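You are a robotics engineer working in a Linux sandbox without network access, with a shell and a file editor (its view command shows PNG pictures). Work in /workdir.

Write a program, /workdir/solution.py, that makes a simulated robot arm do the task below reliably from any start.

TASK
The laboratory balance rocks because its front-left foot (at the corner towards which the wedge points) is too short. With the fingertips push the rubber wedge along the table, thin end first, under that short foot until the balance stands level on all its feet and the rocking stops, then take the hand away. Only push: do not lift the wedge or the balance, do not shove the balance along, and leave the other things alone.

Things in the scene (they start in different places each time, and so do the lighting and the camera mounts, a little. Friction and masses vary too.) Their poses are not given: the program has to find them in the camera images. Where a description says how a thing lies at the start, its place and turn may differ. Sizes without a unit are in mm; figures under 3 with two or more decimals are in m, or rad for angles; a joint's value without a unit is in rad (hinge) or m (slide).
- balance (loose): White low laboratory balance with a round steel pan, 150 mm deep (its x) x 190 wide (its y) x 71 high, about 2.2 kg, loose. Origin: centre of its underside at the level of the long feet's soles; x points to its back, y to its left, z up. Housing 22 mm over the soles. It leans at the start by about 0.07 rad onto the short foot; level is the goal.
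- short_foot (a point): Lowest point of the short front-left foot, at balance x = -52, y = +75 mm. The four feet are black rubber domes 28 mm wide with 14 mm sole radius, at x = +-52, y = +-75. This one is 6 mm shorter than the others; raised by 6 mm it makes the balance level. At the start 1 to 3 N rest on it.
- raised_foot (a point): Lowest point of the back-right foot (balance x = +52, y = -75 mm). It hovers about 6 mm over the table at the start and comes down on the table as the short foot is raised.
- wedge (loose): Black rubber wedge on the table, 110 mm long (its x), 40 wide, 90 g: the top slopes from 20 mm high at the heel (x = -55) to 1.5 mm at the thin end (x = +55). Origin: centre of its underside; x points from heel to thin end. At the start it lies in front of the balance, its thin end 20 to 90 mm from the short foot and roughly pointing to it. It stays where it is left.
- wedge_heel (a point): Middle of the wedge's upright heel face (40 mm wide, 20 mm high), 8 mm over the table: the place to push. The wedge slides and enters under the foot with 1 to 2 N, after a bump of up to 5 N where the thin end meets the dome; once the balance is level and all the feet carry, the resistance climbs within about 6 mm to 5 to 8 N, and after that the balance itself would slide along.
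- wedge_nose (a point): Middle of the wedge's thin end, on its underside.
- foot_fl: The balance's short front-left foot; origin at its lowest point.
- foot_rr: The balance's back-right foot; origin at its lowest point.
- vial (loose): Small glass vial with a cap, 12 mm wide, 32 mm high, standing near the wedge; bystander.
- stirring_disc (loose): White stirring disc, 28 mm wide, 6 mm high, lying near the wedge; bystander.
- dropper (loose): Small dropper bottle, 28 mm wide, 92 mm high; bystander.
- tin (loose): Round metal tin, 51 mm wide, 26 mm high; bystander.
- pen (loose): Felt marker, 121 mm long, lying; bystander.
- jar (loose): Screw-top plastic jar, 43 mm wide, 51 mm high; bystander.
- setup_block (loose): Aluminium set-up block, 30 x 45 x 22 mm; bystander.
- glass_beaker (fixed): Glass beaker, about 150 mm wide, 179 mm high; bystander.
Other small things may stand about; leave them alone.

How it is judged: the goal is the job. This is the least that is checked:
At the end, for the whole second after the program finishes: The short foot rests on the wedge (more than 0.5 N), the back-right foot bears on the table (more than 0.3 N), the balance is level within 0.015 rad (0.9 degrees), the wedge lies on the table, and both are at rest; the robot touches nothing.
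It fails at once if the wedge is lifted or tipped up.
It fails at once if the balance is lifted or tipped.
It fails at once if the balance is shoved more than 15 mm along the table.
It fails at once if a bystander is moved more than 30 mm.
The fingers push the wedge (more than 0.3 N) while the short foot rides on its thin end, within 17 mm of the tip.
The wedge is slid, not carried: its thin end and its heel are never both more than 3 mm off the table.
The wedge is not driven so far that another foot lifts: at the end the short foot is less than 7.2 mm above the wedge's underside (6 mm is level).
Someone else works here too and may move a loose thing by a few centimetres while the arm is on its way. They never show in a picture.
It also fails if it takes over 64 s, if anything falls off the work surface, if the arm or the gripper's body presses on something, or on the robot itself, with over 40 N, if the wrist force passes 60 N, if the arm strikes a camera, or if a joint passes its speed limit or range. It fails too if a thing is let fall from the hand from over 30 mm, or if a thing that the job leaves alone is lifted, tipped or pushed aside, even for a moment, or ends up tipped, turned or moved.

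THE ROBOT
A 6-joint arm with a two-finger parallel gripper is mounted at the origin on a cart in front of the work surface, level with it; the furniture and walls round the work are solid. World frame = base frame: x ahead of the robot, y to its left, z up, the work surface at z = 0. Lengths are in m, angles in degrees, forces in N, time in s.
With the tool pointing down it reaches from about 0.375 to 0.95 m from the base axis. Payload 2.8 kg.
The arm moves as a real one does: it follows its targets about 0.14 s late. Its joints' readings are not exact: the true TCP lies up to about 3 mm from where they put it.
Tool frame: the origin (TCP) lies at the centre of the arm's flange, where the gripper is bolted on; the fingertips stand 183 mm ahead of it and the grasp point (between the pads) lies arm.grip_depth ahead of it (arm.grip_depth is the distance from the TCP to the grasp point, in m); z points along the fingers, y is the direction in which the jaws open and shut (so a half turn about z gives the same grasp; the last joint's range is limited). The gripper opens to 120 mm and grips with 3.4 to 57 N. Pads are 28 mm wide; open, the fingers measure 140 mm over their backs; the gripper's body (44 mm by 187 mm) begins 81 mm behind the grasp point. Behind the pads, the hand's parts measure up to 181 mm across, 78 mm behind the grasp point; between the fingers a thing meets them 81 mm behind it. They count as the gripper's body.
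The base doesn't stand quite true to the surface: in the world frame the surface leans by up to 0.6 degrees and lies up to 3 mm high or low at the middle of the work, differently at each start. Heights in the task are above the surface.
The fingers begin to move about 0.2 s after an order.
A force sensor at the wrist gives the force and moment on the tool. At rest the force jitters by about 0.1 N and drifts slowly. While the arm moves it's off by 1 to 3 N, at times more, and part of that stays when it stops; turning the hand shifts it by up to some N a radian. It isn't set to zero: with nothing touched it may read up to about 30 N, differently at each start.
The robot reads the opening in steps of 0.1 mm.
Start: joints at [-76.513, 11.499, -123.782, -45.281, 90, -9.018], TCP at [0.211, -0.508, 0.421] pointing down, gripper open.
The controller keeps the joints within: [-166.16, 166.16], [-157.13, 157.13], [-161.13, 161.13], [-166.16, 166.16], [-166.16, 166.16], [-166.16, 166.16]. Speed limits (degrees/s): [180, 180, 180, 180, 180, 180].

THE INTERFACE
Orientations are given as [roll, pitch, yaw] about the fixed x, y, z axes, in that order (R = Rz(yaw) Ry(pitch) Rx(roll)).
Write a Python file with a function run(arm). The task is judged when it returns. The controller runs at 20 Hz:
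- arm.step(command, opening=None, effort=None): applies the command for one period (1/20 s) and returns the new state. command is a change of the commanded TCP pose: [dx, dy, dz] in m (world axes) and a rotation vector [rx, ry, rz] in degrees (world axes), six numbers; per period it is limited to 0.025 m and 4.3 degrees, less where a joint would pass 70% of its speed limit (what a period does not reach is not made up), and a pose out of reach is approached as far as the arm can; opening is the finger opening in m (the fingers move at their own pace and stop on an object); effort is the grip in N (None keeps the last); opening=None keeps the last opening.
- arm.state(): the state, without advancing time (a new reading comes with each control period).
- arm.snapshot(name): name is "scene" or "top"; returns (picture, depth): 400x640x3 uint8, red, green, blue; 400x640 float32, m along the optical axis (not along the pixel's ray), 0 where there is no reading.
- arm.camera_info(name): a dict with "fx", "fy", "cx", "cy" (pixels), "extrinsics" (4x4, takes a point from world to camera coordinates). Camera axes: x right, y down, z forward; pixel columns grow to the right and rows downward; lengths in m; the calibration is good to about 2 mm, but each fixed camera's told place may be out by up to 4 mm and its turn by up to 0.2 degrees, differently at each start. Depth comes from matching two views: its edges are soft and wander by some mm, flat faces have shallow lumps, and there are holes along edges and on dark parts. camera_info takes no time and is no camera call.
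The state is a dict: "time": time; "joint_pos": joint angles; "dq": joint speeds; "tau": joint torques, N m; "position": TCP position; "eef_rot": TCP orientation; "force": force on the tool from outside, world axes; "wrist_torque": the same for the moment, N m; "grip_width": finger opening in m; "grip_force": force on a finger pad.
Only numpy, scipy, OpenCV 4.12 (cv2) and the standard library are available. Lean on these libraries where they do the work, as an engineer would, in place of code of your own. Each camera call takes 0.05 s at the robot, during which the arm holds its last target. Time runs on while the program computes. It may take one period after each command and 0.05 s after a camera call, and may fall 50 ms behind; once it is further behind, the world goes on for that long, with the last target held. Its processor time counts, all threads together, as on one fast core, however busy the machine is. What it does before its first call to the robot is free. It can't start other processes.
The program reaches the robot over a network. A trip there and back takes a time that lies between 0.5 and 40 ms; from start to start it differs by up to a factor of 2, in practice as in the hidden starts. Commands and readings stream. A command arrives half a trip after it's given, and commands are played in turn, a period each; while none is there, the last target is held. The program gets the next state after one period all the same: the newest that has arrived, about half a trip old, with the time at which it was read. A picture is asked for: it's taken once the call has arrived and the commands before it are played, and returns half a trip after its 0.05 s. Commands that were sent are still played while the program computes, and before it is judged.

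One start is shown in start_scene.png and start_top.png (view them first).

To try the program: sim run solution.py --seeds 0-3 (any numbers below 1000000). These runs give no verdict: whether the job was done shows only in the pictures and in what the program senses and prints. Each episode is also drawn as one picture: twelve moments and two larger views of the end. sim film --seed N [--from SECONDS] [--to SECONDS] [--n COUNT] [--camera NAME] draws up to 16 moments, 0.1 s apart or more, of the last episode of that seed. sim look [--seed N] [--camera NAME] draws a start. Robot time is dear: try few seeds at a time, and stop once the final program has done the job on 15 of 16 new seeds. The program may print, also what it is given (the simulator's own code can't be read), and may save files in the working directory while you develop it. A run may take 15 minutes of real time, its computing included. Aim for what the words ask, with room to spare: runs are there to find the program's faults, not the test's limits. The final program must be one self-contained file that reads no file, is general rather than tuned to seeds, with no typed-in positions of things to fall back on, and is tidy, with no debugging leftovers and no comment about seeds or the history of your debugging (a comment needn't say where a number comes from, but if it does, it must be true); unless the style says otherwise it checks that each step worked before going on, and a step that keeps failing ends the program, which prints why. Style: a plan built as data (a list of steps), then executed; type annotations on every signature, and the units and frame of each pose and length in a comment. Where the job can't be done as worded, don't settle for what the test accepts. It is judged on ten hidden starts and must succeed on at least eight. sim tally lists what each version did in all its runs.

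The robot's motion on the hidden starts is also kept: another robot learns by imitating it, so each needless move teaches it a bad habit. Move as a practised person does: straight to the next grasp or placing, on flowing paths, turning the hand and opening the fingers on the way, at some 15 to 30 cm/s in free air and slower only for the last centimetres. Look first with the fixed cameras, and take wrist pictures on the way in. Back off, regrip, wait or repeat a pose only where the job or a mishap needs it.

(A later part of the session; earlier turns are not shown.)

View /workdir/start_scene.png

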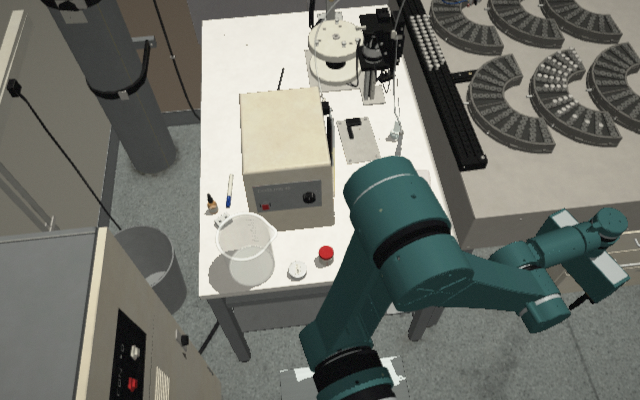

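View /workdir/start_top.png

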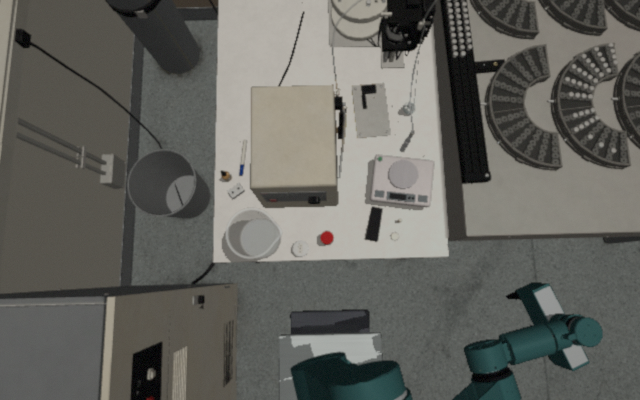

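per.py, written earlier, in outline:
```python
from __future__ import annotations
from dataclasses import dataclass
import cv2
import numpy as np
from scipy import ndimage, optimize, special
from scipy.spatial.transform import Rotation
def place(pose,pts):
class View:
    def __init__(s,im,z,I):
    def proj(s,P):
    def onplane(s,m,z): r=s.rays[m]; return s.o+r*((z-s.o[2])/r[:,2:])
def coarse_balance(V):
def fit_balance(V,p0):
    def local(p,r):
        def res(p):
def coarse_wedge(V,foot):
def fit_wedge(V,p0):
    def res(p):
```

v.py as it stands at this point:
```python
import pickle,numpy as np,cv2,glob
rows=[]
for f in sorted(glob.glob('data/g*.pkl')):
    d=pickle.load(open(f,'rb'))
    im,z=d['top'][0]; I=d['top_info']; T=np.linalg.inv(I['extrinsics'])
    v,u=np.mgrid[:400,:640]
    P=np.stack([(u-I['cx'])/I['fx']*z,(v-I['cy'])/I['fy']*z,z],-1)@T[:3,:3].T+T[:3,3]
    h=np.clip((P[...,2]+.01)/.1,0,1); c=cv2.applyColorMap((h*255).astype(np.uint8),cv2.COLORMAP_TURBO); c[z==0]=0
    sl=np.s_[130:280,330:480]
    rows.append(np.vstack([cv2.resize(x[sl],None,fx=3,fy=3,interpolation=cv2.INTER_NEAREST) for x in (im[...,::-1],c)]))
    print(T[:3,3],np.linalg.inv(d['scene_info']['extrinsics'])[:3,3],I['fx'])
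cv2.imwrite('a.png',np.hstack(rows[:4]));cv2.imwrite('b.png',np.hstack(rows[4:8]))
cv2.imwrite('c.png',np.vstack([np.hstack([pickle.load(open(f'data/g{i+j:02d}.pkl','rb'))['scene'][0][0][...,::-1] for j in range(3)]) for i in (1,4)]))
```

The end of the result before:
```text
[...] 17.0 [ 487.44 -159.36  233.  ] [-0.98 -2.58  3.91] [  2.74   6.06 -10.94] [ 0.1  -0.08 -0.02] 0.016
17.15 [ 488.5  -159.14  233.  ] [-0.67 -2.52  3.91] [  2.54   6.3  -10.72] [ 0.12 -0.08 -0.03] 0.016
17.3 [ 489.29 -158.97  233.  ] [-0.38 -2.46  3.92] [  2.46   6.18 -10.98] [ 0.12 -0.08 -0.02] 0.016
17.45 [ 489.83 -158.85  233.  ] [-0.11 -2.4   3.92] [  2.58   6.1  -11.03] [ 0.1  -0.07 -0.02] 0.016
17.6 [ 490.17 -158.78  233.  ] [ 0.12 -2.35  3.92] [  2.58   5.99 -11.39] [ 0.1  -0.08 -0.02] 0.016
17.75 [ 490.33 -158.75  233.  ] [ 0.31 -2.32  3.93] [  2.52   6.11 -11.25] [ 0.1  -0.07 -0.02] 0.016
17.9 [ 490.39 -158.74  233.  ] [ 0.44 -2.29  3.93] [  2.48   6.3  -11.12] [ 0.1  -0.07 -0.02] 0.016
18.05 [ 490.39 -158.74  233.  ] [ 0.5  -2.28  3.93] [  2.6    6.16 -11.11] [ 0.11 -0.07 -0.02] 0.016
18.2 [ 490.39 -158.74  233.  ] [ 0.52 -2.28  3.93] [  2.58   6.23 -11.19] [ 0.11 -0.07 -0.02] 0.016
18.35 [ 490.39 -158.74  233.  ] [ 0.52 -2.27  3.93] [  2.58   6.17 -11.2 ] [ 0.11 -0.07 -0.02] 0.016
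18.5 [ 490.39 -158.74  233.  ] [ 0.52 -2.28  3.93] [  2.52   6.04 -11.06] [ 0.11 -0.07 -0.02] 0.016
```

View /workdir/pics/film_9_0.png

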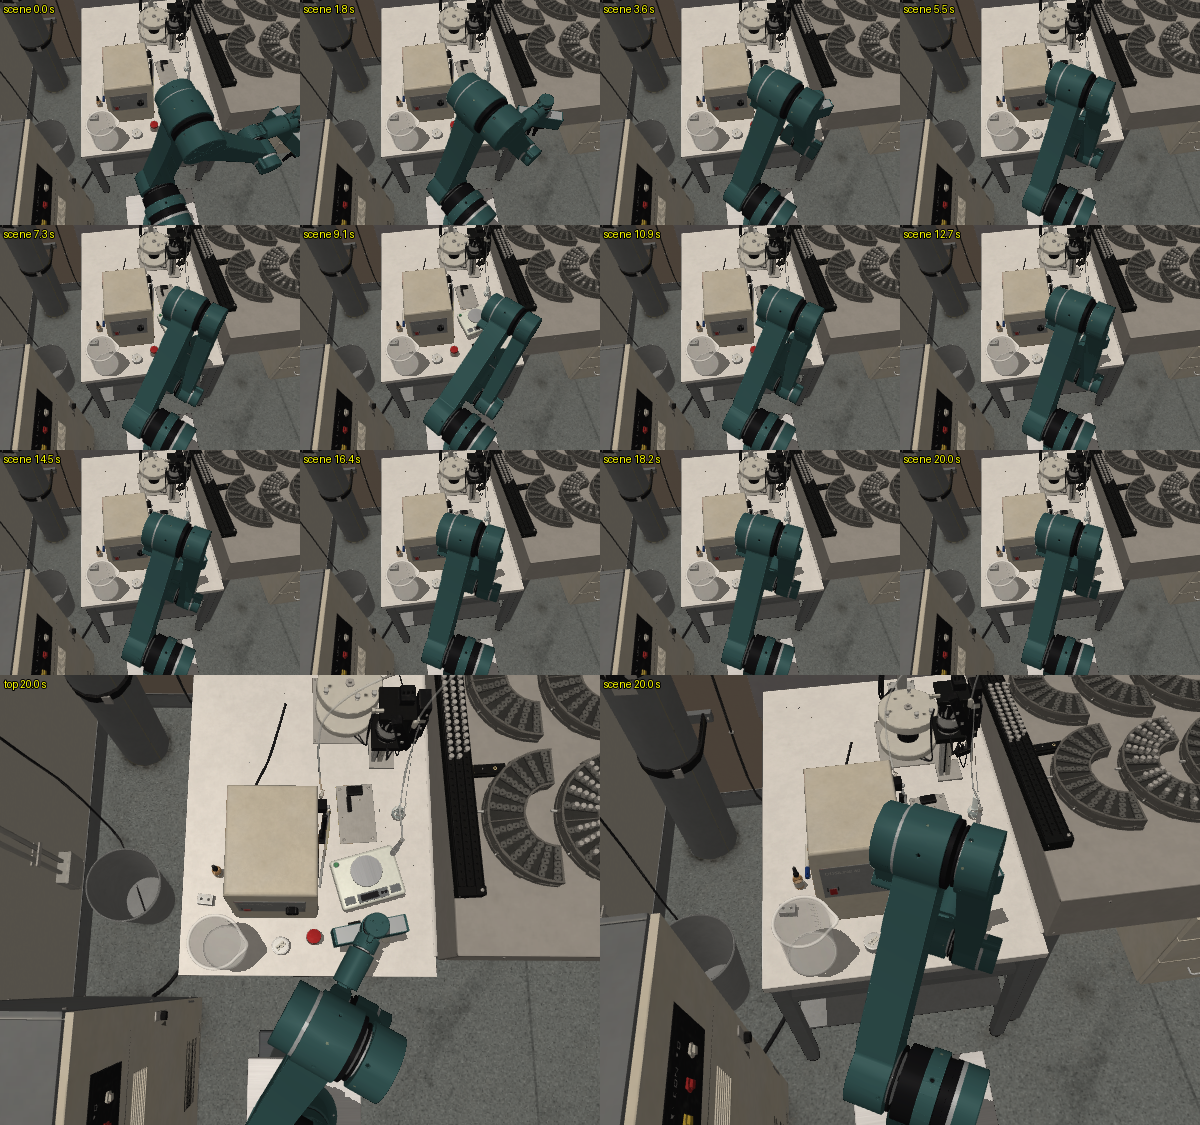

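```bash
cd /workdir; cat base.py - > e2.py <<'E'
import pickle,os
def run(arm):
    pics=[]
    s=arm.state()
    pics.append((s,arm.snapshot('top')))
    b,foot,w,q=look(*pics[0][1],arm.camera_info('top'))
    cur=[np.array([.2106,-.5081,.4212]),Rotation.from_euler('xyz',[180,0,-67.495],degrees=True)]
    def step(p,R,op=None):
        s=arm.step(np.r_[p-cur[0],(R*cur[1].inv()).as_rotvec(degrees=True)],opening=op);cur[:]=p,R;return s
    def go(tip,R,T,op=None,ev=6):
        R0=cur[1];t0=cur[0]+R0.apply([0,0,.183]);rv=(R*R0.inv()).as_rotvec();n=int(T*20)
        for i in range(1,n+1):
            u=i/n;u=u*u*(3-2*u);Ri=Rotation.from_rotvec(rv*u)*R0
            s=step(t0+(tip-t0)*u-Ri.apply([0,0,.183]),Ri,op)
            if i%ev==0:pics.append((s,arm.snapshot('top')))
    R=Rotation.from_euler('xyz',[np.pi,0,w[2]])
    tip=place(w,np.array([-.055-.06,0,.04]))
    go(tip,R,3,.016)
    go(place(w,np.array([-.055-.035,0,.035])),R,.9)
    k=len([f for f in os.listdir('data') if f[0]=='h'])
    if k==0:
        go(np.array([.5,-.2,.3]),R,2,ev=999)
        R=Rotation.from_euler('xyz',[np.pi,-np.pi/2,0])
        go(np.array([.62,-.1,.75]),R,3,ev=999);go(np.array([.62,-.1,.75]),R,.5,ev=10)
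        R=Rotation.from_euler('x',-75,degrees=True)*R
        go(np.array([.62,-.1,.75]),R,2,ev=999);go(np.array([.62,-.1,.75]),R,.5,ev=10)
    pickle.dump((pics,arm.camera_info('top')),open(f'data/h{k:02d}.pk','wb'))
E
sim run e2.py --seeds 8-15 | grep -v drawn
cat > v5.py <<'E'
from per import *
import pickle,glob
np.set_printoptions(precision=1,suppress=True,linewidth=200)
o=[]
for f in sorted(glob.glob('data/h*.pk')):
    pics,I=pickle.load(open(f,'rb'));print(f);last=None
    V=View(*pics[0][1],I);m=(V.h>.1)&(V.h<.35)&(V.P[...,1]>-.1)&(V.P[...,1]<.05)&(V.P[...,0]>.5)&(V.P[...,0]<.65);print('box',np.percentile(V.P[m][:,:2],1,axis=0)*1e3)
    for s,p in pics[:14]:
        try: b,foot,w,q=look(*p,I)
        except Exception as e: print(s['time'],'fail');continue
        r=foot[:2]-w[:2];c,n=np.cos(w[2]),np.sin(w[2]);v=np.r_[b,w]*[1e3,1e3,57.3,1e3,1e3,57.3]
        if last is None or abs(v-last).max()>1.5: print(round(s['time'],1),s['position']*1e3,v,foot[:2]*1e3,np.array([r@[c,n]-.055,r@[-n,c]])*1e3,np.round(q,2).tolist())
        last=v
    a,b=pics[0][1][0],pics[13][1][0]
    o.append(cv2.resize(np.vstack([x[120:300,200:460,::-1] for x in(a,b)]),None,fx=1.8,fy=1.8))
cv2.imwrite('a.png',np.vstack([np.hstack(o[:4]),np.hstack(o[4:8])]))
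pics,I=pickle.load(open('data/h00.pk','rb'))
cv2.imwrite('b.png',cv2.resize(np.hstack([p[1][0][:250,280:500,::-1] for p in pics[-2:]]),None,fx=4,fy=4,interpolation=cv2.INTER_CUBIC))
E
python3 v5.py
```

View /workdir/a.png

View /workdir/b.png

```text
seed 8: ran (6.32 s, 0.17 s of it while the program computed)
  peaks (forces smoothed over 0.04 s; joint_speed as a share of its limit): {'wrist_N': 1.55, 'joint_speed': 0.19}
seed 9: ran (6.4 s, 0.15 s of it while the program computed)
  peaks (forces smoothed over 0.04 s; joint_speed as a share of its limit): {'wrist_N': 1.34, 'joint_speed': 0.15}
seed 10: ran (14.5 s, 0.23 s of it while the program computed)
  peaks (forces smoothed over 0.04 s; joint_speed as a share of its limit): {'wrist_N': 1.55, 'joint_speed': 0.31}
seed 11: ran (6.47 s, 0.18 s of it while the program computed)
  peaks (forces smoothed over 0.04 s; joint_speed as a share of its limit): {'wrist_N': 1.76, 'joint_speed': 0.23}
seed 12: ran (6.31 s, 0.17 s of it while the program computed)
  peaks (forces smoothed over 0.04 s; joint_speed as a share of its limit): {'wrist_N': 1.3, 'joint_speed': 0.2}
seed 13: ran (6.42 s, 0.12 s of it while the program computed)
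  peaks (forces smoothed over 0.04 s; joint_speed as a share of its limit): {'wrist_N': 1.55, 'joint_speed': 0.17}
seed 14: ran (6.22 s, 0.07 s of it while the program computed)
  peaks (forces smoothed over 0.04 s; joint_speed as a share of its limit): {'wrist_N': 1.37, 'joint_speed': 0.18}
seed 15: ran (6.32 s, 0.21 s of it while the program computed)
  peaks (forces smoothed over 0.04 s; joint_speed as a share of its limit): {'wrist_N': 1.61, 'joint_speed': 0.21}
8 run
data/h00.pk
box [545.4 -28.8]
0.0 [ 210.  -506.1  414.4] [ 668.  -244.8   -2.3  524.4 -135.8   -8.8] [ 618.9 -167.7] [ 43.3 -17. ] [0.97, 0.99, -0.37]
4.55 fail
4.9167 fail
data/h01.pk
box [541.8 -30.9]
0.0 [ 210.1 -506.1  414.4] [ 593.9 -190.1  -19.3  468.5  -99.8  -13.1] [ 569.5 -102. ] [44.  20.7] [0.98, 0.97, -0.31]
4.0 [354.8 -77.9 225.2] [ 593.9 -190.1  -19.3  464.9  -98.9  -13.3] [ 569.5 -102. ] [47.6 21.1] [0.98, 0.84, -0.29]
4.3 [358.5 -74.5 223.4] [ 593.9 -190.1  -19.3  467.3  -99.5  -13.3] [ 569.6 -102. ] [45.1 21.1] [0.98, 0.85, -0.25]
5.1 [378.5 -78.9 218.5] [ 593.9 -190.1  -19.3  469.7  -99.9  -13.1] [ 569.5 -102. ] [42.7 20.6] [0.98, 0.94, -0.39]
data/h02.pk
box [545.4 -29.2]
0.0 [ 210.  -505.8  417.1] [ 693.  -186.6   17.8  517.4 -156.4   10.7] [ 620.4 -131. ] [50.9  5.8] [0.87, 0.98, -0.51]
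5.0 [ 426.7 -173.6  218.5] [ 693.  -186.6   17.8  519.3 -156.    10.5] [ 620.4 -131. ] [48.9  6.1] [0.85, 0.98, -0.65]
data/h03.pk
box [541.1 -34.6]
0.0 [ 210.5 -507.8  420.1] [ 694.3 -139.     1.7  516.7  -72.1    4.1] [640.  -65.4] [68.4 -2.2] [0.91, 0.99, -0.56]
data/h04.pk
box [544.1 -27.5]
0.0 [ 210.  -505.8  417.1] [ 607.4 -228.    -3.5  452.4 -152.4    2.7] [ 559.8 -149.8] [52.5 -2.4] [0.98, 0.99, -0.53]
3.8333 fail
4.2 fail
4.5667 fail
data/h05.pk
box [545.5 -31.5]
0.0 [ 210.  -505.8  417.1] [ 648.7 -167.3    1.3  500.6 -131.2    9.8] [594.9 -93.3] [44.4 21.3] [0.96, 0.99, -0.4]
data/h06.pk
box [537.4 -22.5]
0.0 [ 210.  -505.8  417.1] [ 655.5 -205.1    9.6  485.7 -147.9    5.6] [ 591.5 -139.8] [51.  -2.3] [0.96, 0.99, -0.5]
data/h07.pk
box [536.6 -30.8]
0.0 [ 210.1 -506.1  414.4] [ 609.7 -238.6  -28.1  501.7  -92.1  -25.2] [ 599.1 -147.7] [56.8 -8.9] [0.98, 0.98, -0.39]
4.5167 fail
4.8833 fail
```

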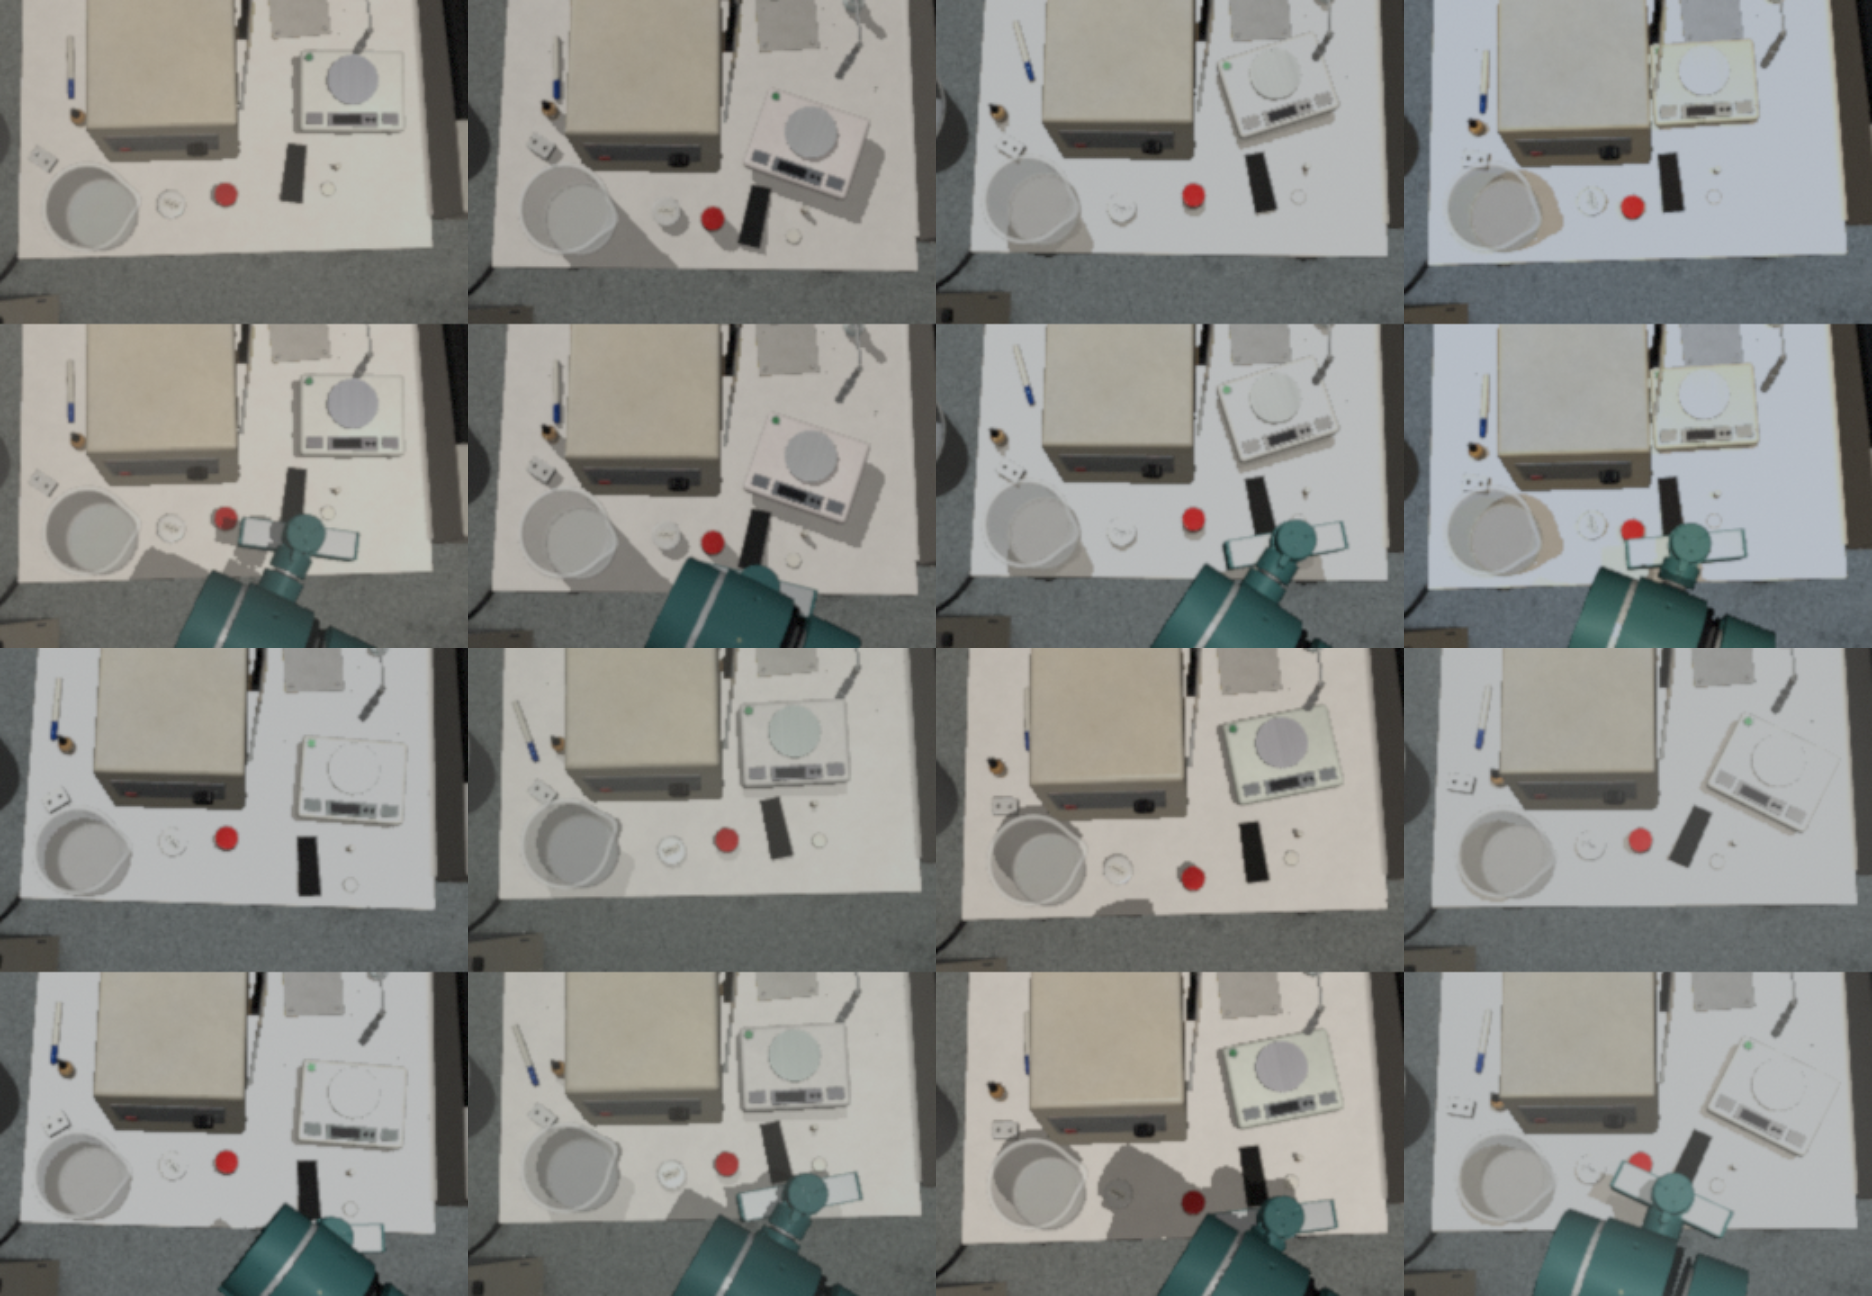

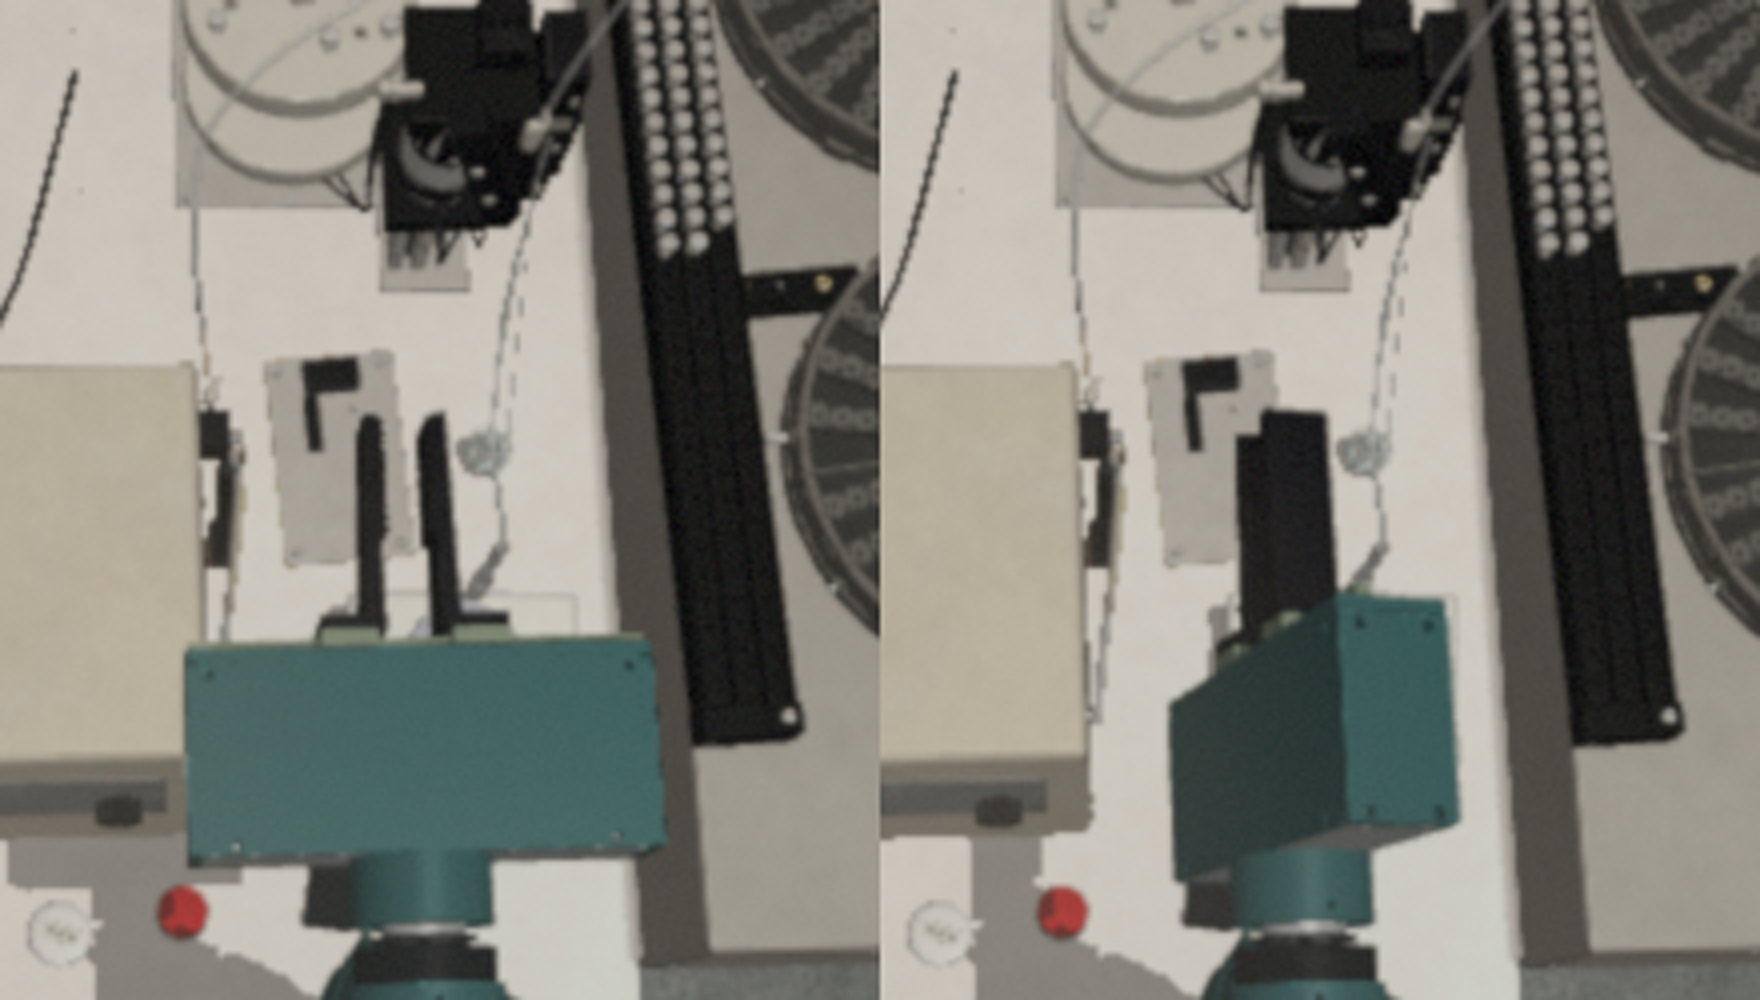

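```bash
cd /workdir; cat > solution.py <<'E'
"""Level a rocking balance by pushing a rubber wedge under its short foot.

The top camera finds the balance and the wedge. The back of the closed fingers lies flat on
the wedge's heel, steers the thin end to the foot and drives it in until the resistance climbs.

Units are m, rad, N and s. The frame is the world (robot base) frame unless a comment names
another. A "table pose" is the array [x, y, heading] of a thing's origin and x axis.
"""
from __future__ import annotations

from dataclasses import dataclass, field
from typing import Any, Callable

import cv2
import numpy as np
from scipy import optimize, special
from scipy.spatial.transform import Rotation, Slerp

Array = np.ndarray

# Balance: m, balance frame.
SHORT_FOOT = np.array([-0.052, 0.075, 0.006])
HOUSING_HALF = np.array([0.075, 0.095])
DECK_HEIGHT = 0.061
PAN_CENTRE, PAN_RADIUS = np.array([0.020, 0.0]), 0.048
# Marks on the deck, grouped by shade; each is (x, y, half depth, half width).
DECK_MARKS = (
    ((-0.051, 0.0675, 0.011, 0.015), (-0.051, -0.0675, 0.011, 0.015), (-0.053, 0.0, 0.013, 0.045)),
    ((-0.0528, 0.0098, 0.0088, 0.0255), (-0.053, -0.027, 0.003, 0.003), (-0.053, -0.038, 0.003, 0.003)),
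    ((0.060, 0.0785, 0.0065, 0.0065),),
)
# Turn of the balance, in its own frame, while it leans on the short foot.
ROCKED = Rotation.from_rotvec(-0.07 * np.array([52, 75, 0]) / np.hypot(52, 75)).as_matrix()

# Wedge: m, wedge frame.
HALF_LENGTH, HALF_WIDTH = 0.055, 0.020
WEDGE_CORNERS = np.array([[x, y, z] for x, top in ((-HALF_LENGTH, 0.020), (HALF_LENGTH, 0.0015))
                          for y in (-HALF_WIDTH, HALF_WIDTH) for z in (0.0, top)])
# "Depth" is how far the thin end has passed the short foot's centre, m along the wedge.
AIM_DEPTH = -0.009       # steering ends here, just before the thin end meets the dome
LEVEL_DEPTH = 0.0256     # the foot is raised by 6 mm
LIMIT_DEPTH = 0.0327     # the foot is raised by 7.2 mm

# Hand: m, tool frame.
PUSH_POINT = np.array([0.0, -0.010, 0.183])  # middle of the leading finger's outer tip edge
HAND_BOXES = (((-0.014, -0.010, 0.090), (0.014, 0.010, 0.183)),    # closed fingers
              ((-0.022, -0.094, 0.010), (0.022, 0.094, 0.090)))    # gripper body
LEAN = np.radians(12)    # to the right: clears the instrument on the left and the camera's view
PUSH_HEIGHT = 0.0105     # m, push point over the table
HOVER = np.array([-HALF_LENGTH - 0.032, 0.0, 0.030])  # m, wedge frame: place of the last look

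PERIOD = 0.05            # s
TRAVEL_SPEED, TOUCH_SPEED, SLIDE_SPEED, ENTER_SPEED, SEAT_SPEED = 0.20, 0.025, 0.035, 0.018, 0.006  # m/s
MAX_SLIP = np.radians(16)  # largest angle between the wedge's axis and the path of its thin end
MAX_RETRIES = 2


class StepFailed(Exception):
    """A step's check did not pass; the message says why."""


def place(pose: Array, points: Array) -> Array:
    """Take points (m) from the frame of a table pose to the world frame."""
    return points @ Rotation.from_euler("z", pose[2]).as_matrix().T + [pose[0], pose[1], 0.0]


def localise(pose: Array, points: Array) -> Array:
    """Take points (m) from the world frame to the frame of a table pose."""
    return (points - [pose[0], pose[1], 0.0]) @ Rotation.from_euler("z", pose[2]).as_matrix()


def box_corners(low: Any, high: Any) -> Array:
    """The eight corners of an axis-aligned box, in the unit and frame of its limits."""
    return np.array(np.meshgrid(*zip(low, high))).reshape(3, -1).T


def square(size: int) -> Array:
    """A square structuring element, size in pixels."""
    return np.ones((size, size), np.uint8)


# ---------------------------------------------------------------------------------- vision

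class View:
    """One picture of the top camera, with each pixel's ray and height over the table."""

    def __init__(self, arm: Any) -> None:
        picture, depth = arm.snapshot("top")
        info = arm.camera_info("top")
        self.extrinsics = np.asarray(info["extrinsics"])
        self.focal = np.array([info["fx"], info["fy"]])    # pixels
        self.centre = np.array([info["cx"], info["cy"]])   # pixels
        to_world = np.linalg.inv(self.extrinsics).astype(np.float32)
        self.eye = to_world[:3, 3]                         # m, world
        across = ((np.arange(depth.shape[1]) - info["cx"]) / info["fx"]).astype(np.float32)
        down = ((np.arange(depth.shape[0]) - info["cy"]) / info["fy"]).astype(np.float32)
        self.rays = (across[None, :, None] * to_world[:3, 0]
                     + (down[:, None, None] * to_world[:3, 1] + to_world[:3, 2]))
        self.grey = cv2.cvtColor(picture, cv2.COLOR_RGB2GRAY).astype(np.float32)
        z = np.where(depth > 0, self.eye[2] + self.rays[..., 2] * depth, np.nan)
        table = np.abs(z) < 0.025
        self.height = z - np.median(z[table][::8])         # m over the table, NaN in holes
        self.white = float(np.percentile(self.grey[table][::8], 70))

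    def project(self, points: Array) -> Array:
        """Pixels (column, row) of world points (m)."""
        seen = points @ self.extrinsics[:3, :3].T + self.extrinsics[:3, 3]
        return seen[..., :2] / seen[..., 2:] * self.focal + self.centre

    def on_plane(self, mask: Array, z: float) -> Array:
        """World points (m) where the masked pixels' rays meet the level plane at height z."""
        rays = self.rays[mask]
        return self.eye + rays * ((z - self.eye[2]) / rays[:, 2:])

    def outline(self, points: Array, margin: int) -> Array:
        """Mask of the convex body with these world corners (m), grown by margin pixels."""
        mask = np.zeros(self.grey.shape, np.uint8)
        cv2.fillConvexPoly(mask, cv2.convexHull(np.rint(self.project(points)).astype(np.int32)), 1)
        return cv2.dilate(mask, square(2 * margin + 1)) > 0


def housing_candidates(view: View) -> list[Array]:
    """Rough table poses of raised patches that have the balance's height and about its size."""
    raised = ((view.height > 0.035) & (view.height < 0.09)).astype(np.uint8)
    count, labels, stats, _ = cv2.connectedComponentsWithStats(
        cv2.morphologyEx(raised, cv2.MORPH_OPEN, square(7)))
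    poses = []
    for label in 1 + np.flatnonzero(stats[1:count, cv2.CC_STAT_AREA] > 1500):
        points = view.on_plane(labels == label, DECK_HEIGHT)[:, :2].astype(np.float32)
        centre, size, angle = cv2.minAreaRect(points)
        if np.all(np.abs(np.sort(size) - 2 * HOUSING_HALF) < 0.04):
            angle -= 90 * (size[0] > size[1])
            poses.append(np.array([*centre, np.radians((angle + 90) % 180 - 90)]))
    return poses


def fit_deck(view: View, pose: Array, hidden: Array, tilt: Array) -> tuple[Array, float]:
    """Refine the balance's table pose on its deck marks; also the share of contrast explained."""
    def on_deck(trial: Array, rays: Array) -> Array:
        turn = Rotation.from_euler("z", trial[2]).as_matrix() @ tilt
        eye, rays = (view.eye - [trial[0], trial[1], 0.0]) @ turn, rays @ turn
        return (eye + rays * ((DECK_HEIGHT - eye[2]) / rays[:, 2:]))[:, :2]

    def misfit(trial: Array, rays: Array, grey: Array, blur: float) -> Array:
        x, y = on_deck(trial, rays).T
        shades = np.column_stack([np.ones_like(x)] + [
            sum(special.expit((dx - np.abs(x - mx)) / blur) * special.expit((dy - np.abs(y - my)) / blur)
                for mx, my, dx, dy in marks) for marks in DECK_MARKS])
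        return shades @ np.linalg.lstsq(shades, grey, rcond=None)[0] - grey

    deck = box_corners((*-HOUSING_HALF, DECK_HEIGHT), (*HOUSING_HALF, DECK_HEIGHT))
    region = view.outline(place(pose, deck), 6) & ~hidden
    rays, grey = view.rays[region], view.grey[region] / view.white
    explained = 0.0
    for blur in (0.0025, 0.001):  # m
        points = on_deck(pose, rays)
        used = (np.all(np.abs(points) < HOUSING_HALF - 0.006, axis=1) & (points @ [1.0, -1.3] < 0.07)
                & (np.linalg.norm(points - PAN_CENTRE, axis=1) > PAN_RADIUS + 0.006))
        if used.sum() < 300:
            return pose, 0.0
        fit = optimize.least_squares(misfit, pose, x_scale=[0.001, 0.001, 0.01], ftol=1e-3,
                                     max_nfev=15, args=(rays[used], grey[used], blur))
        pose, explained = fit.x, 1 - np.var(fit.fun) / np.var(grey[used])
    return pose, float(explained)


def find_balance(view: View, hidden: Array, last: Array | None, tilt: Array) -> Array:
    """The balance's table pose, looked for first where it was last seen."""
    if last is not None:
        pose, explained = fit_deck(view, last, hidden, tilt)
        if explained > 0.8:
            return pose
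    fits = [fit_deck(view, rough, hidden, tilt) for rough in housing_candidates(view)]
    pose, explained = max(fits, key=lambda fit: fit[1], default=(None, 0.0))
    if explained < 0.6:
        raise StepFailed("the balance is not to be seen")
    return pose


def search_wedge(view: View, ink: Array, clear: Array, front: Array) -> Array:
    """Rough table pose of the wedge, by template matching round the table pose `front`."""
    cell, reach, half = 0.003, 60, 24  # m; cells; cells
    steps = np.arange(-reach, reach + 1) * cell
    grid = np.stack(np.broadcast_arrays(steps[:, None], steps[None, :], 0.008), axis=-1)
    pixels = view.project(place(front, grid)).astype(np.float32)
    evidence = cv2.remap(((2 * ink - 1) * clear).astype(np.float32), pixels, None, cv2.INTER_LINEAR)
    patch = grid[reach - half:reach + half + 1, reach - half:reach + half + 1]
    best, pose = -np.inf, front
    for turn in np.radians(np.arange(-45, 46, 5)):
        x, y, _ = np.abs(localise(np.array([0.0, 0.0, turn]), patch)).transpose(2, 0, 1)
        template = ((x < HALF_LENGTH) & (y < HALF_WIDTH)).astype(np.float32)
        score = cv2.matchTemplate(evidence, template, cv2.TM_CCORR)
        row, column = np.unravel_index(score.argmax(), score.shape)
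        if score[row, column] > best:
            best = score[row, column]
            pose = np.array([*place(front, grid[row + half, column + half])[:2], front[2] + turn])
    return pose


def fit_wedge(view: View, ink: Array, clear: Array, guess: Array) -> Array:
    """Refine the wedge's table pose on the visible part of its outline."""
    corners = place(guess, WEDGE_CORNERS)
    hull = WEDGE_CORNERS[cv2.convexHull(view.project(corners).astype(np.float32), returnPoints=False).ravel()]
    region = view.outline(corners, 4) & clear
    pixels, seen = np.argwhere(region)[:, ::-1], ink[region]
    if seen.sum() < 40:
        raise StepFailed("the wedge is not to be seen")

    def misfit(pose: Array) -> Array:
        outline = view.project(place(pose, hull))
        edges = np.roll(outline, -1, axis=0) - outline
        normals = edges[:, ::-1] * [1, -1] / np.linalg.norm(edges, axis=1, keepdims=True)
        outside = (pixels @ normals.T - np.sum(outline * normals, axis=1)).max(axis=1)  # pixels
        # The weak pull to the guess holds whatever the visible edges leave open.
        return np.r_[special.expit(-(outside + 0.7) / 0.3) - seen, (pose - guess) * [30, 30, 1]]

    fit = optimize.least_squares(misfit, guess, x_scale=[0.001, 0.001, 0.01], ftol=1e-3, max_nfev=20)
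    if np.sum(fit.fun ** 2) > 0.25 * seen.sum():
        raise StepFailed("the dark patch before the balance does not have the wedge's shape")
    return fit.x


def find_wedge(view: View, hidden: Array, balance: Array, guess: Array | None) -> Array:
    """The wedge's table pose: near the guess, or without one anywhere before the short foot."""
    housing = box_corners((*-HOUSING_HALF, 0.012), (*HOUSING_HALF, DECK_HEIGHT))
    clear = ~(hidden | view.outline(place(balance, housing), 1) | (np.abs(view.height) > 0.04))
    front = np.array([*place(balance, SHORT_FOOT - [0.10, 0.0, 0.0])[:2], balance[2]])
    nearby = view.outline(place(front, box_corners((-0.08, -0.06, 0.0), (0.08, 0.06, 0.0))), 0) & clear
    if nearby.sum() < 100:
        raise StepFailed("the table before the balance is hidden")
    black = np.percentile(view.grey[nearby], 4)
    if black > 0.6 * view.white:
        raise StepFailed("nothing dark lies before the balance")
    # 1 on black rubber, 0 on the table, even where that lies in shadow.
    ink = np.clip(1.15 - (view.grey - black) / (0.3 * (view.white - black)), 0.0, 1.0)
    return fit_wedge(view, ink, clear, search_wedge(view, ink, clear, front) if guess is None else guess)


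# ---------------------------------------------------------------------------------- motion

def hand_rotation(heading: float) -> Rotation:
    """Tool orientation with the leading finger's back facing along the heading (rad, world)."""
    return Rotation.from_euler("ZXZX", [0, 0, 0, 0][:3]) if False else (
        Rotation.from_euler("ZX", [heading, LEAN]) * Rotation.from_euler("xz", [np.pi, -np.pi / 2]))


class Hand:
    """Commands the arm by its push point and reads the force on the fingertips."""

    def __init__(self, arm: Any) -> None:
        self.arm = arm
        self.state = arm.state()
        self.point, self.rotation = self.measured()   # commanded push point (m) and orientation
        self.readings = [self.wrench()]
        self.zero = self.readings[0]

    def measured(self) -> tuple[Array, Rotation]:
        """The push point (m, world) and tool orientation as last read."""
        rotation = Rotation.from_euler("xyz", self.state["eef_rot"], degrees=True)
        return self.state["position"] + rotation.apply(PUSH_POINT), rotation

    def wrench(self) -> Array:
        """Wrist force (N) and moment (N m), world axes, not zeroed."""
        return np.r_[self.state["force"], self.state["wrist_torque"]]

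    def tare(self) -> None:
        """Take the last few readings as those of a free hand."""
        self.zero = np.mean(self.readings[-4:], axis=0)

    def resistance(self) -> float:
        """Force (N) against the push, from the wrist moment, which is quieter than the force."""
        left = -self.rotation.apply([1.0, 0.0, 0.0])
        return float((self.readings[-1] - self.zero)[3:] @ left / PUSH_POINT[2])

    def resync(self) -> None:
        """At rest: adopt the measured pose as the commanded one, which is not told."""
        self.state = self.arm.state()
        self.point, self.rotation = self.measured()

    def command(self, point: Array, rotation: Rotation) -> None:
        """Send the push point (m, world) and orientation for one period, fingers shut."""
        shift = point - rotation.apply(PUSH_POINT) - (self.point - self.rotation.apply(PUSH_POINT))
        turn = (rotation * self.rotation.inv()).as_rotvec(degrees=True)
        self.state = self.arm.step(np.r_[shift, turn], opening=0.0, effort=20.0)
        self.point, self.rotation = point, rotation
        self.readings.append(self.wrench())
        if np.linalg.norm((np.mean(self.readings[-2:], axis=0) - self.zero)[:3]) > 15.0:
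            raise StepFailed("the hand has run into something")

    def glide(self, controls: list[Array], rotation: Rotation, end_speed: float = 0.0) -> None:
        """Follow the Bezier curve with these control points (m, world), from rest to end_speed."""
        nodes = np.array([self.point, *controls])
        order, along = np.arange(len(nodes)), np.linspace(0.0, 1.0, 200)[:, None]
        curve = (special.comb(order[-1], order) * along ** order * (1 - along) ** order[::-1]) @ nodes
        arc = np.r_[0.0, np.cumsum(np.linalg.norm(np.diff(curve, axis=0), axis=1))]
        angle = (rotation * self.rotation.inv()).magnitude()
        count = int(np.ceil(max(arc[-1] / TRAVEL_SPEED, 4.5 * np.sqrt(arc[-1]), angle / 0.6) / PERIOD))
        turn = Slerp([0.0, 1.0], Rotation.concatenate([self.rotation, rotation]))
        for t in np.arange(1, count + 1) / count:
            eased = t * t * (3 - 2 * t)
            distance = arc[-1] * eased + end_speed * count * PERIOD * t * t * (t - 1)
            self.command(np.array([np.interp(distance, arc, axis) for axis in curve.T]), turn(min(eased, 1.0)))

    def cover(self, view: View) -> Array:
        """Mask of the pixels that the robot or anything else tall hides."""
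        self.state = self.arm.state()
        _, rotation = self.measured()
        hidden = cv2.dilate((view.height > 0.09).astype(np.uint8), square(3)) > 0
        for low, high in HAND_BOXES:
            hidden |= view.outline(self.state["position"] + rotation.apply(box_corners(low, high)), 3)
        return hidden


def advance(wedge: Array, distance: float, steer: float) -> Array:
    """The wedge's table pose after its thin end has gone `distance` (m) with constant steering.

    Steering of +-1 makes the thin end slip left or right at MAX_SLIP; the wedge turns the
    same way as it goes, so that the flat finger can hold it and the heel swings out little.
    """
    turn = steer * MAX_SLIP * distance / 0.05
    course = wedge[2] + np.clip(steer, -1, 1) * MAX_SLIP + turn / 2
    heading = wedge[2] + turn
    angles = np.array([wedge[2], course, heading])
    lengths = np.array([HALF_LENGTH, distance * np.sinc(turn / (2 * np.pi)), -HALF_LENGTH])
    return np.array([wedge[0] + lengths @ np.cos(angles), wedge[1] + lengths @ np.sin(angles), heading])


def depth_and_miss(wedge: Array, foot: Array) -> tuple[float, float]:
    """The wedge's depth under the foot, and how far left of its axis the foot lies (m)."""
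    x, y, _ = localise(wedge, foot)
    return float(HALF_LENGTH - x), float(y)


def choose_steering(wedge: Array, foot: Array) -> float:
    """The gentlest steering that brings the foot near the wedge's axis by AIM_DEPTH."""
    def cost(steer: float) -> float:
        pose = wedge
        for _ in range(4):
            pose = advance(pose, AIM_DEPTH - depth_and_miss(pose, foot)[0], steer)
        return (depth_and_miss(pose, foot)[1] / 0.004) ** 2 + steer ** 4 + 0.2 * steer ** 2

    if depth_and_miss(wedge, foot)[0] > AIM_DEPTH:
        return 0.0
    return float(optimize.minimize_scalar(cost, bounds=(-2, 2), method="bounded", options={"xatol": 0.02}).x)


# ---------------------------------------------------------------------------------- the job

@dataclass
class Job:
    """What the steps know and hand on to each other."""

    hand: Hand
    balance: Array | None = None     # table pose
    foot: Array | None = None        # m, world: the short foot
    wedge: Array | None = None       # table pose; during the push, where the commands take it
    tilt: Array = field(default_factory=ROCKED.copy)            # balance's lean, its own frame
    grip: Array = field(default_factory=lambda: np.zeros(3))    # m, wedge frame: the push point
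    speed: float = 0.0               # m/s, of the push

    def depth(self) -> float:
        """The commanded depth (m)."""
        return depth_and_miss(self.wedge, self.foot)[0]

    def lag(self) -> float:
        """How far (m) the hand is behind its command, along the wedge."""
        return float((localise(self.wedge, self.hand.point) - localise(self.wedge, self.hand.measured()[0]))[0])

    def push(self, speed: float, steer: float = 0.0) -> None:
        """Push the wedge for one period, easing towards the speed (m/s)."""
        self.speed += np.clip(speed - self.speed, -0.006, 0.006)
        self.wedge = advance(self.wedge, self.speed * PERIOD, steer)
        self.hand.command(place(self.wedge, self.grip), hand_rotation(self.wedge[2]))


def look(job: Job) -> None:
    """Find the balance, its short foot and the wedge."""
    view = View(job.hand.arm)
    hidden = job.hand.cover(view)
    job.balance = find_balance(view, hidden, job.balance, job.tilt)
    job.foot = place(job.balance, job.tilt @ SHORT_FOOT)
    job.wedge = find_wedge(view, hidden, job.balance, None)


def approach(job: Job) -> None:
    """Swing in over the small things to a hover behind the heel, shutting the fingers."""
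    hover = place(job.wedge, HOVER)
    job.hand.glide([hover + [0.0, 0.0, 0.07], hover], hand_rotation(job.wedge[2]))


def touch(job: Job) -> None:
    """Come down behind the heel and go forward until the finger meets it."""
    hand = job.hand
    hand.resync()
    hand.tare()
    side = -0.004 * np.clip(choose_steering(job.wedge, job.foot), -1, 1)  # m: leverage for steering
    job.grip = np.array([-HALF_LENGTH - 0.013, side, PUSH_HEIGHT])
    behind = job.grip - [0.014, 0.0, 0.0]
    hand.glide([place(job.wedge, behind), place(job.wedge, job.grip)], hand_rotation(job.wedge[2]), TOUCH_SPEED)
    hand.tare()
    job.speed = TOUCH_SPEED
    while hand.resistance() < 0.3:
        job.grip[0] += TOUCH_SPEED * PERIOD
        if job.grip[0] > -HALF_LENGTH + 0.02:
            raise StepFailed("the finger did not meet the heel")
        hand.command(place(job.wedge, job.grip), hand.rotation)
    ahead = job.lag() + TOUCH_SPEED * PERIOD / 2
    job.grip[0] -= ahead
    job.wedge = advance(job.wedge, ahead, 0.0)


def steer_in(job: Job) -> None:
    """Slide the wedge up to the foot, steering its thin end on to it."""
    while job.depth() < AIM_DEPTH:
        job.push(SLIDE_SPEED, choose_steering(job.wedge, job.foot))


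def check_aim(job: Job) -> None:
    view = View(job.hand.arm)
    seen = find_wedge(view, job.hand.cover(view), job.balance, job.wedge)
    print("aim", np.array(depth_and_miss(job.wedge, job.foot)) * 1e3, np.array(depth_and_miss(seen, job.foot)) * 1e3, np.degrees([job.wedge[2], seen[2]]), job.grip)
    job.speed = 0


def seat(job: Job) -> None:
    while job.depth() < 0.042:
        job.push(ENTER_SPEED if job.depth() < 0.018 else SEAT_SPEED)
        if job.depth() > 0.018 and job.hand.resistance() > 4.5:
            break
    for _ in range(8):
        job.hand.command(job.hand.point, job.hand.rotation)
    print("seated", job.depth(), job.lag())


def withdraw(job: Job) -> None:
    """Take the finger straight back off the heel, then up and out of the camera's way."""
    path = job.grip + np.array([[-0.03, 0.0, 0.0], [-0.035, 0.0, 0.04], [-0.045, -0.03, 0.09]])
    job.hand.glide(list(place(job.wedge, path)), job.hand.rotation)


def verify(job: Job) -> None:
    before, foot = job.balance, job.foot
    job.tilt = np.eye(3)
    look(job)
    print("end", np.array(depth_and_miss(job.wedge, job.foot)) * 1e3, (job.balance - before) * [1e3, 1e3, 57.3], (job.foot - foot) * 1e3)


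@dataclass(frozen=True)
class Step:
    name: str
    action: Callable[[Job], None]


PLAN = [Step("look", look), Step("approach", approach), Step("look again", look), Step("touch", touch),
        Step("steer", steer_in), Step("aim", check_aim), Step("seat", seat), Step("withdraw", withdraw), Step("verify", verify)]


def run(arm: Any) -> None:
    job = Job(Hand(arm))
    for step in PLAN:
        step.action(job)
E
python3 - <<'E'
s=open('solution.py').read()
s=s.replace('''Rotation.from_euler("ZXZX", [0, 0, 0, 0][:3]) if False else (
        Rotation.from_euler("ZX", [heading, LEAN]) * Rotation.from_euler("xz", [np.pi, -np.pi / 2]))''','''Rotation.from_euler("ZX", [heading, LEAN]) * Rotation.from_euler("xz", [np.pi, -np.pi / 2])''')
open('solution.py','w').write(s)
E
cat > off.py <<'E'
import pickle,glob,time,numpy as np,solution as S
np.set_printoptions(precision=1,suppress=True,linewidth=200)
class A:
    def __init__(s,st,p,I):s.s,s.p,s.I=st,p,I
    def snapshot(s,n):return s.p
    def camera_info(s,n):return s.I
    def state(s):return s.s
if __name__=='__main__':
  L=[]
  for f in sorted(glob.glob('data/g*.pkl')):
    d=pickle.load(open(f,'rb'));L.append(A(d['state'],d['top'][0],d['top_info']))
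  for f in sorted(glob.glob('data/h*.pk')):
    p,I=pickle.load(open(f,'rb'));L+=[A(*p[0],I),A(*p[13],I)]
  for a in L:
    j=S.Job(S.Hand(a));t=time.process_time()
    try:S.look(j)
    except S.StepFailed as e:print(e);continue
    t1=time.process_time();u=S.choose_steering(j.wedge,j.foot)
    print(j.balance*[1e3,1e3,57.3],j.wedge*[1e3,1e3,57.3],np.array(S.depth_and_miss(j.wedge,j.foot))*1e3,round(u,2),round(t1-t,3),round(time.process_time()-t1,3))
  print(S.hand_rotation(0).as_matrix().round(2))
  V=S.View(L[0]);P=V.eye+V.rays*L[0].p[1][...,None];m=(P[...,1]<-.3)&(P[...,1]>-.7)&(V.height>.05)&(P[...,0]>.36)&(P[...,0]<.6)&(L[0].p[1]>0)&(V.height<.3);print(np.percentile(P[m],[1,50,99],axis=0)*1e3)
E
OMP_NUM_THREADS=1 python3 off.py
```

```text
[ 669.9 -184.6   15.8] [ 490.7 -158.7   11.8] [-57.9   9.3] 0.4 0.102 0.003
[ 640.1 -218.6   -5.2] [ 497.2 -123.1  -11.2] [-44.1   3.3] 0.22 0.078 0.003
[ 632.9 -238.7  -24.1] [ 497.4 -128.7  -16.1] [-64.4  13.6] 0.48 0.075 0.002
[ 657.6 -231.5  -14.1] [ 530.  -135.4   -8.1] [-40.9   3. ] 0.22 0.074 0.003
[ 621.6 -213.2  -12. ] [ 469.7 -116.4   -6.2] [-62.1   0.2] 0.01 0.07 0.002
[ 625.5 -215.6  -17.8] [ 502.7 -114.    -9.9] [-42.2   2.5] 0.18 0.074 0.003
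[ 689.  -243.8   -5.1] [ 513.7 -166.1   -3.1] [-74.7   8.7] 0.25 0.077 0.003
[ 626.8 -197.1    3.8] [ 480.3 -129.3   -2.6] [-34.2   7.6] 0.64 0.086 0.003
[ 668.  -244.8   -2.3] [ 524.5 -135.9   -8.9] [-43.2 -16.8] -0.95 0.08 0.005
[ 668.  -244.8   -2.3] [ 523.6 -135.8   -8.8] [-43.9 -17. ] -0.94 0.084 0.003
[ 593.9 -190.1  -19.3] [468.8 -99.5 -12.9] [-43.8  20. ] 1.0 0.087 0.005
[ 593.9 -190.1  -19.3] [468.4 -99.5 -13. ] [-44.1  20.3] 1.0 0.085 0.005
[ 693.  -186.6   17.8] [ 517.5 -156.4   10.7] [-50.8   5.9] 0.31 0.09 0.003
[ 693.  -186.6   17.8] [ 516.7 -156.6   10.6] [-51.6   6. ] 0.31 0.085 0.004
[ 694.3 -139.     1.7] [516.9 -72.3   3.2] [-68.2  -0.1] -0.0 0.07 0.002
[ 694.3 -139.     1.7] [515.3 -72.4   3.8] [-69.8  -1.3] -0.04 0.088 0.003
[ 607.3 -227.9   -3.5] [ 452.6 -152.3    2. ] [-52.3  -1.2] -0.06 0.072 0.003
[ 607.4 -227.9   -3.5] [ 451.2 -152.3    1.7] [-53.7  -0.8] -0.04 0.098 0.003
[ 648.7 -167.2    1.3] [ 500.7 -131.1    9.8] [-44.3  21.3] 1.01 0.084 0.005
[ 648.8 -167.2    1.3] [ 500.  -131.2    9.6] [-44.9  21.6] 1.0 0.079 0.004
[ 655.5 -205.1    9.6] [ 485.8 -148.     5.5] [-51.  -2.] -0.11 0.08 0.003
[ 655.5 -205.1    9.6] [ 483.6 -148.3    6.2] [-53.2  -3.2] -0.16 0.074 0.003
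[ 609.7 -238.5  -28.1] [501.6 -92.1 -25.4] [-56.9  -8.4] -0.37 0.12 0.005
[ 609.7 -238.5  -28.1] [500.9 -91.8 -25.4] [-57.6  -8.5] -0.36 0.114 0.005
[[ 0.  -1.  -0. ]
 [-1.  -0.   0.2]
 [-0.2  0.  -1. ]]
[[ 433.8 -696.2   61.5]
 [ 515.  -527.3  174.9]
 [ 597.7 -389.   207.6]]
```

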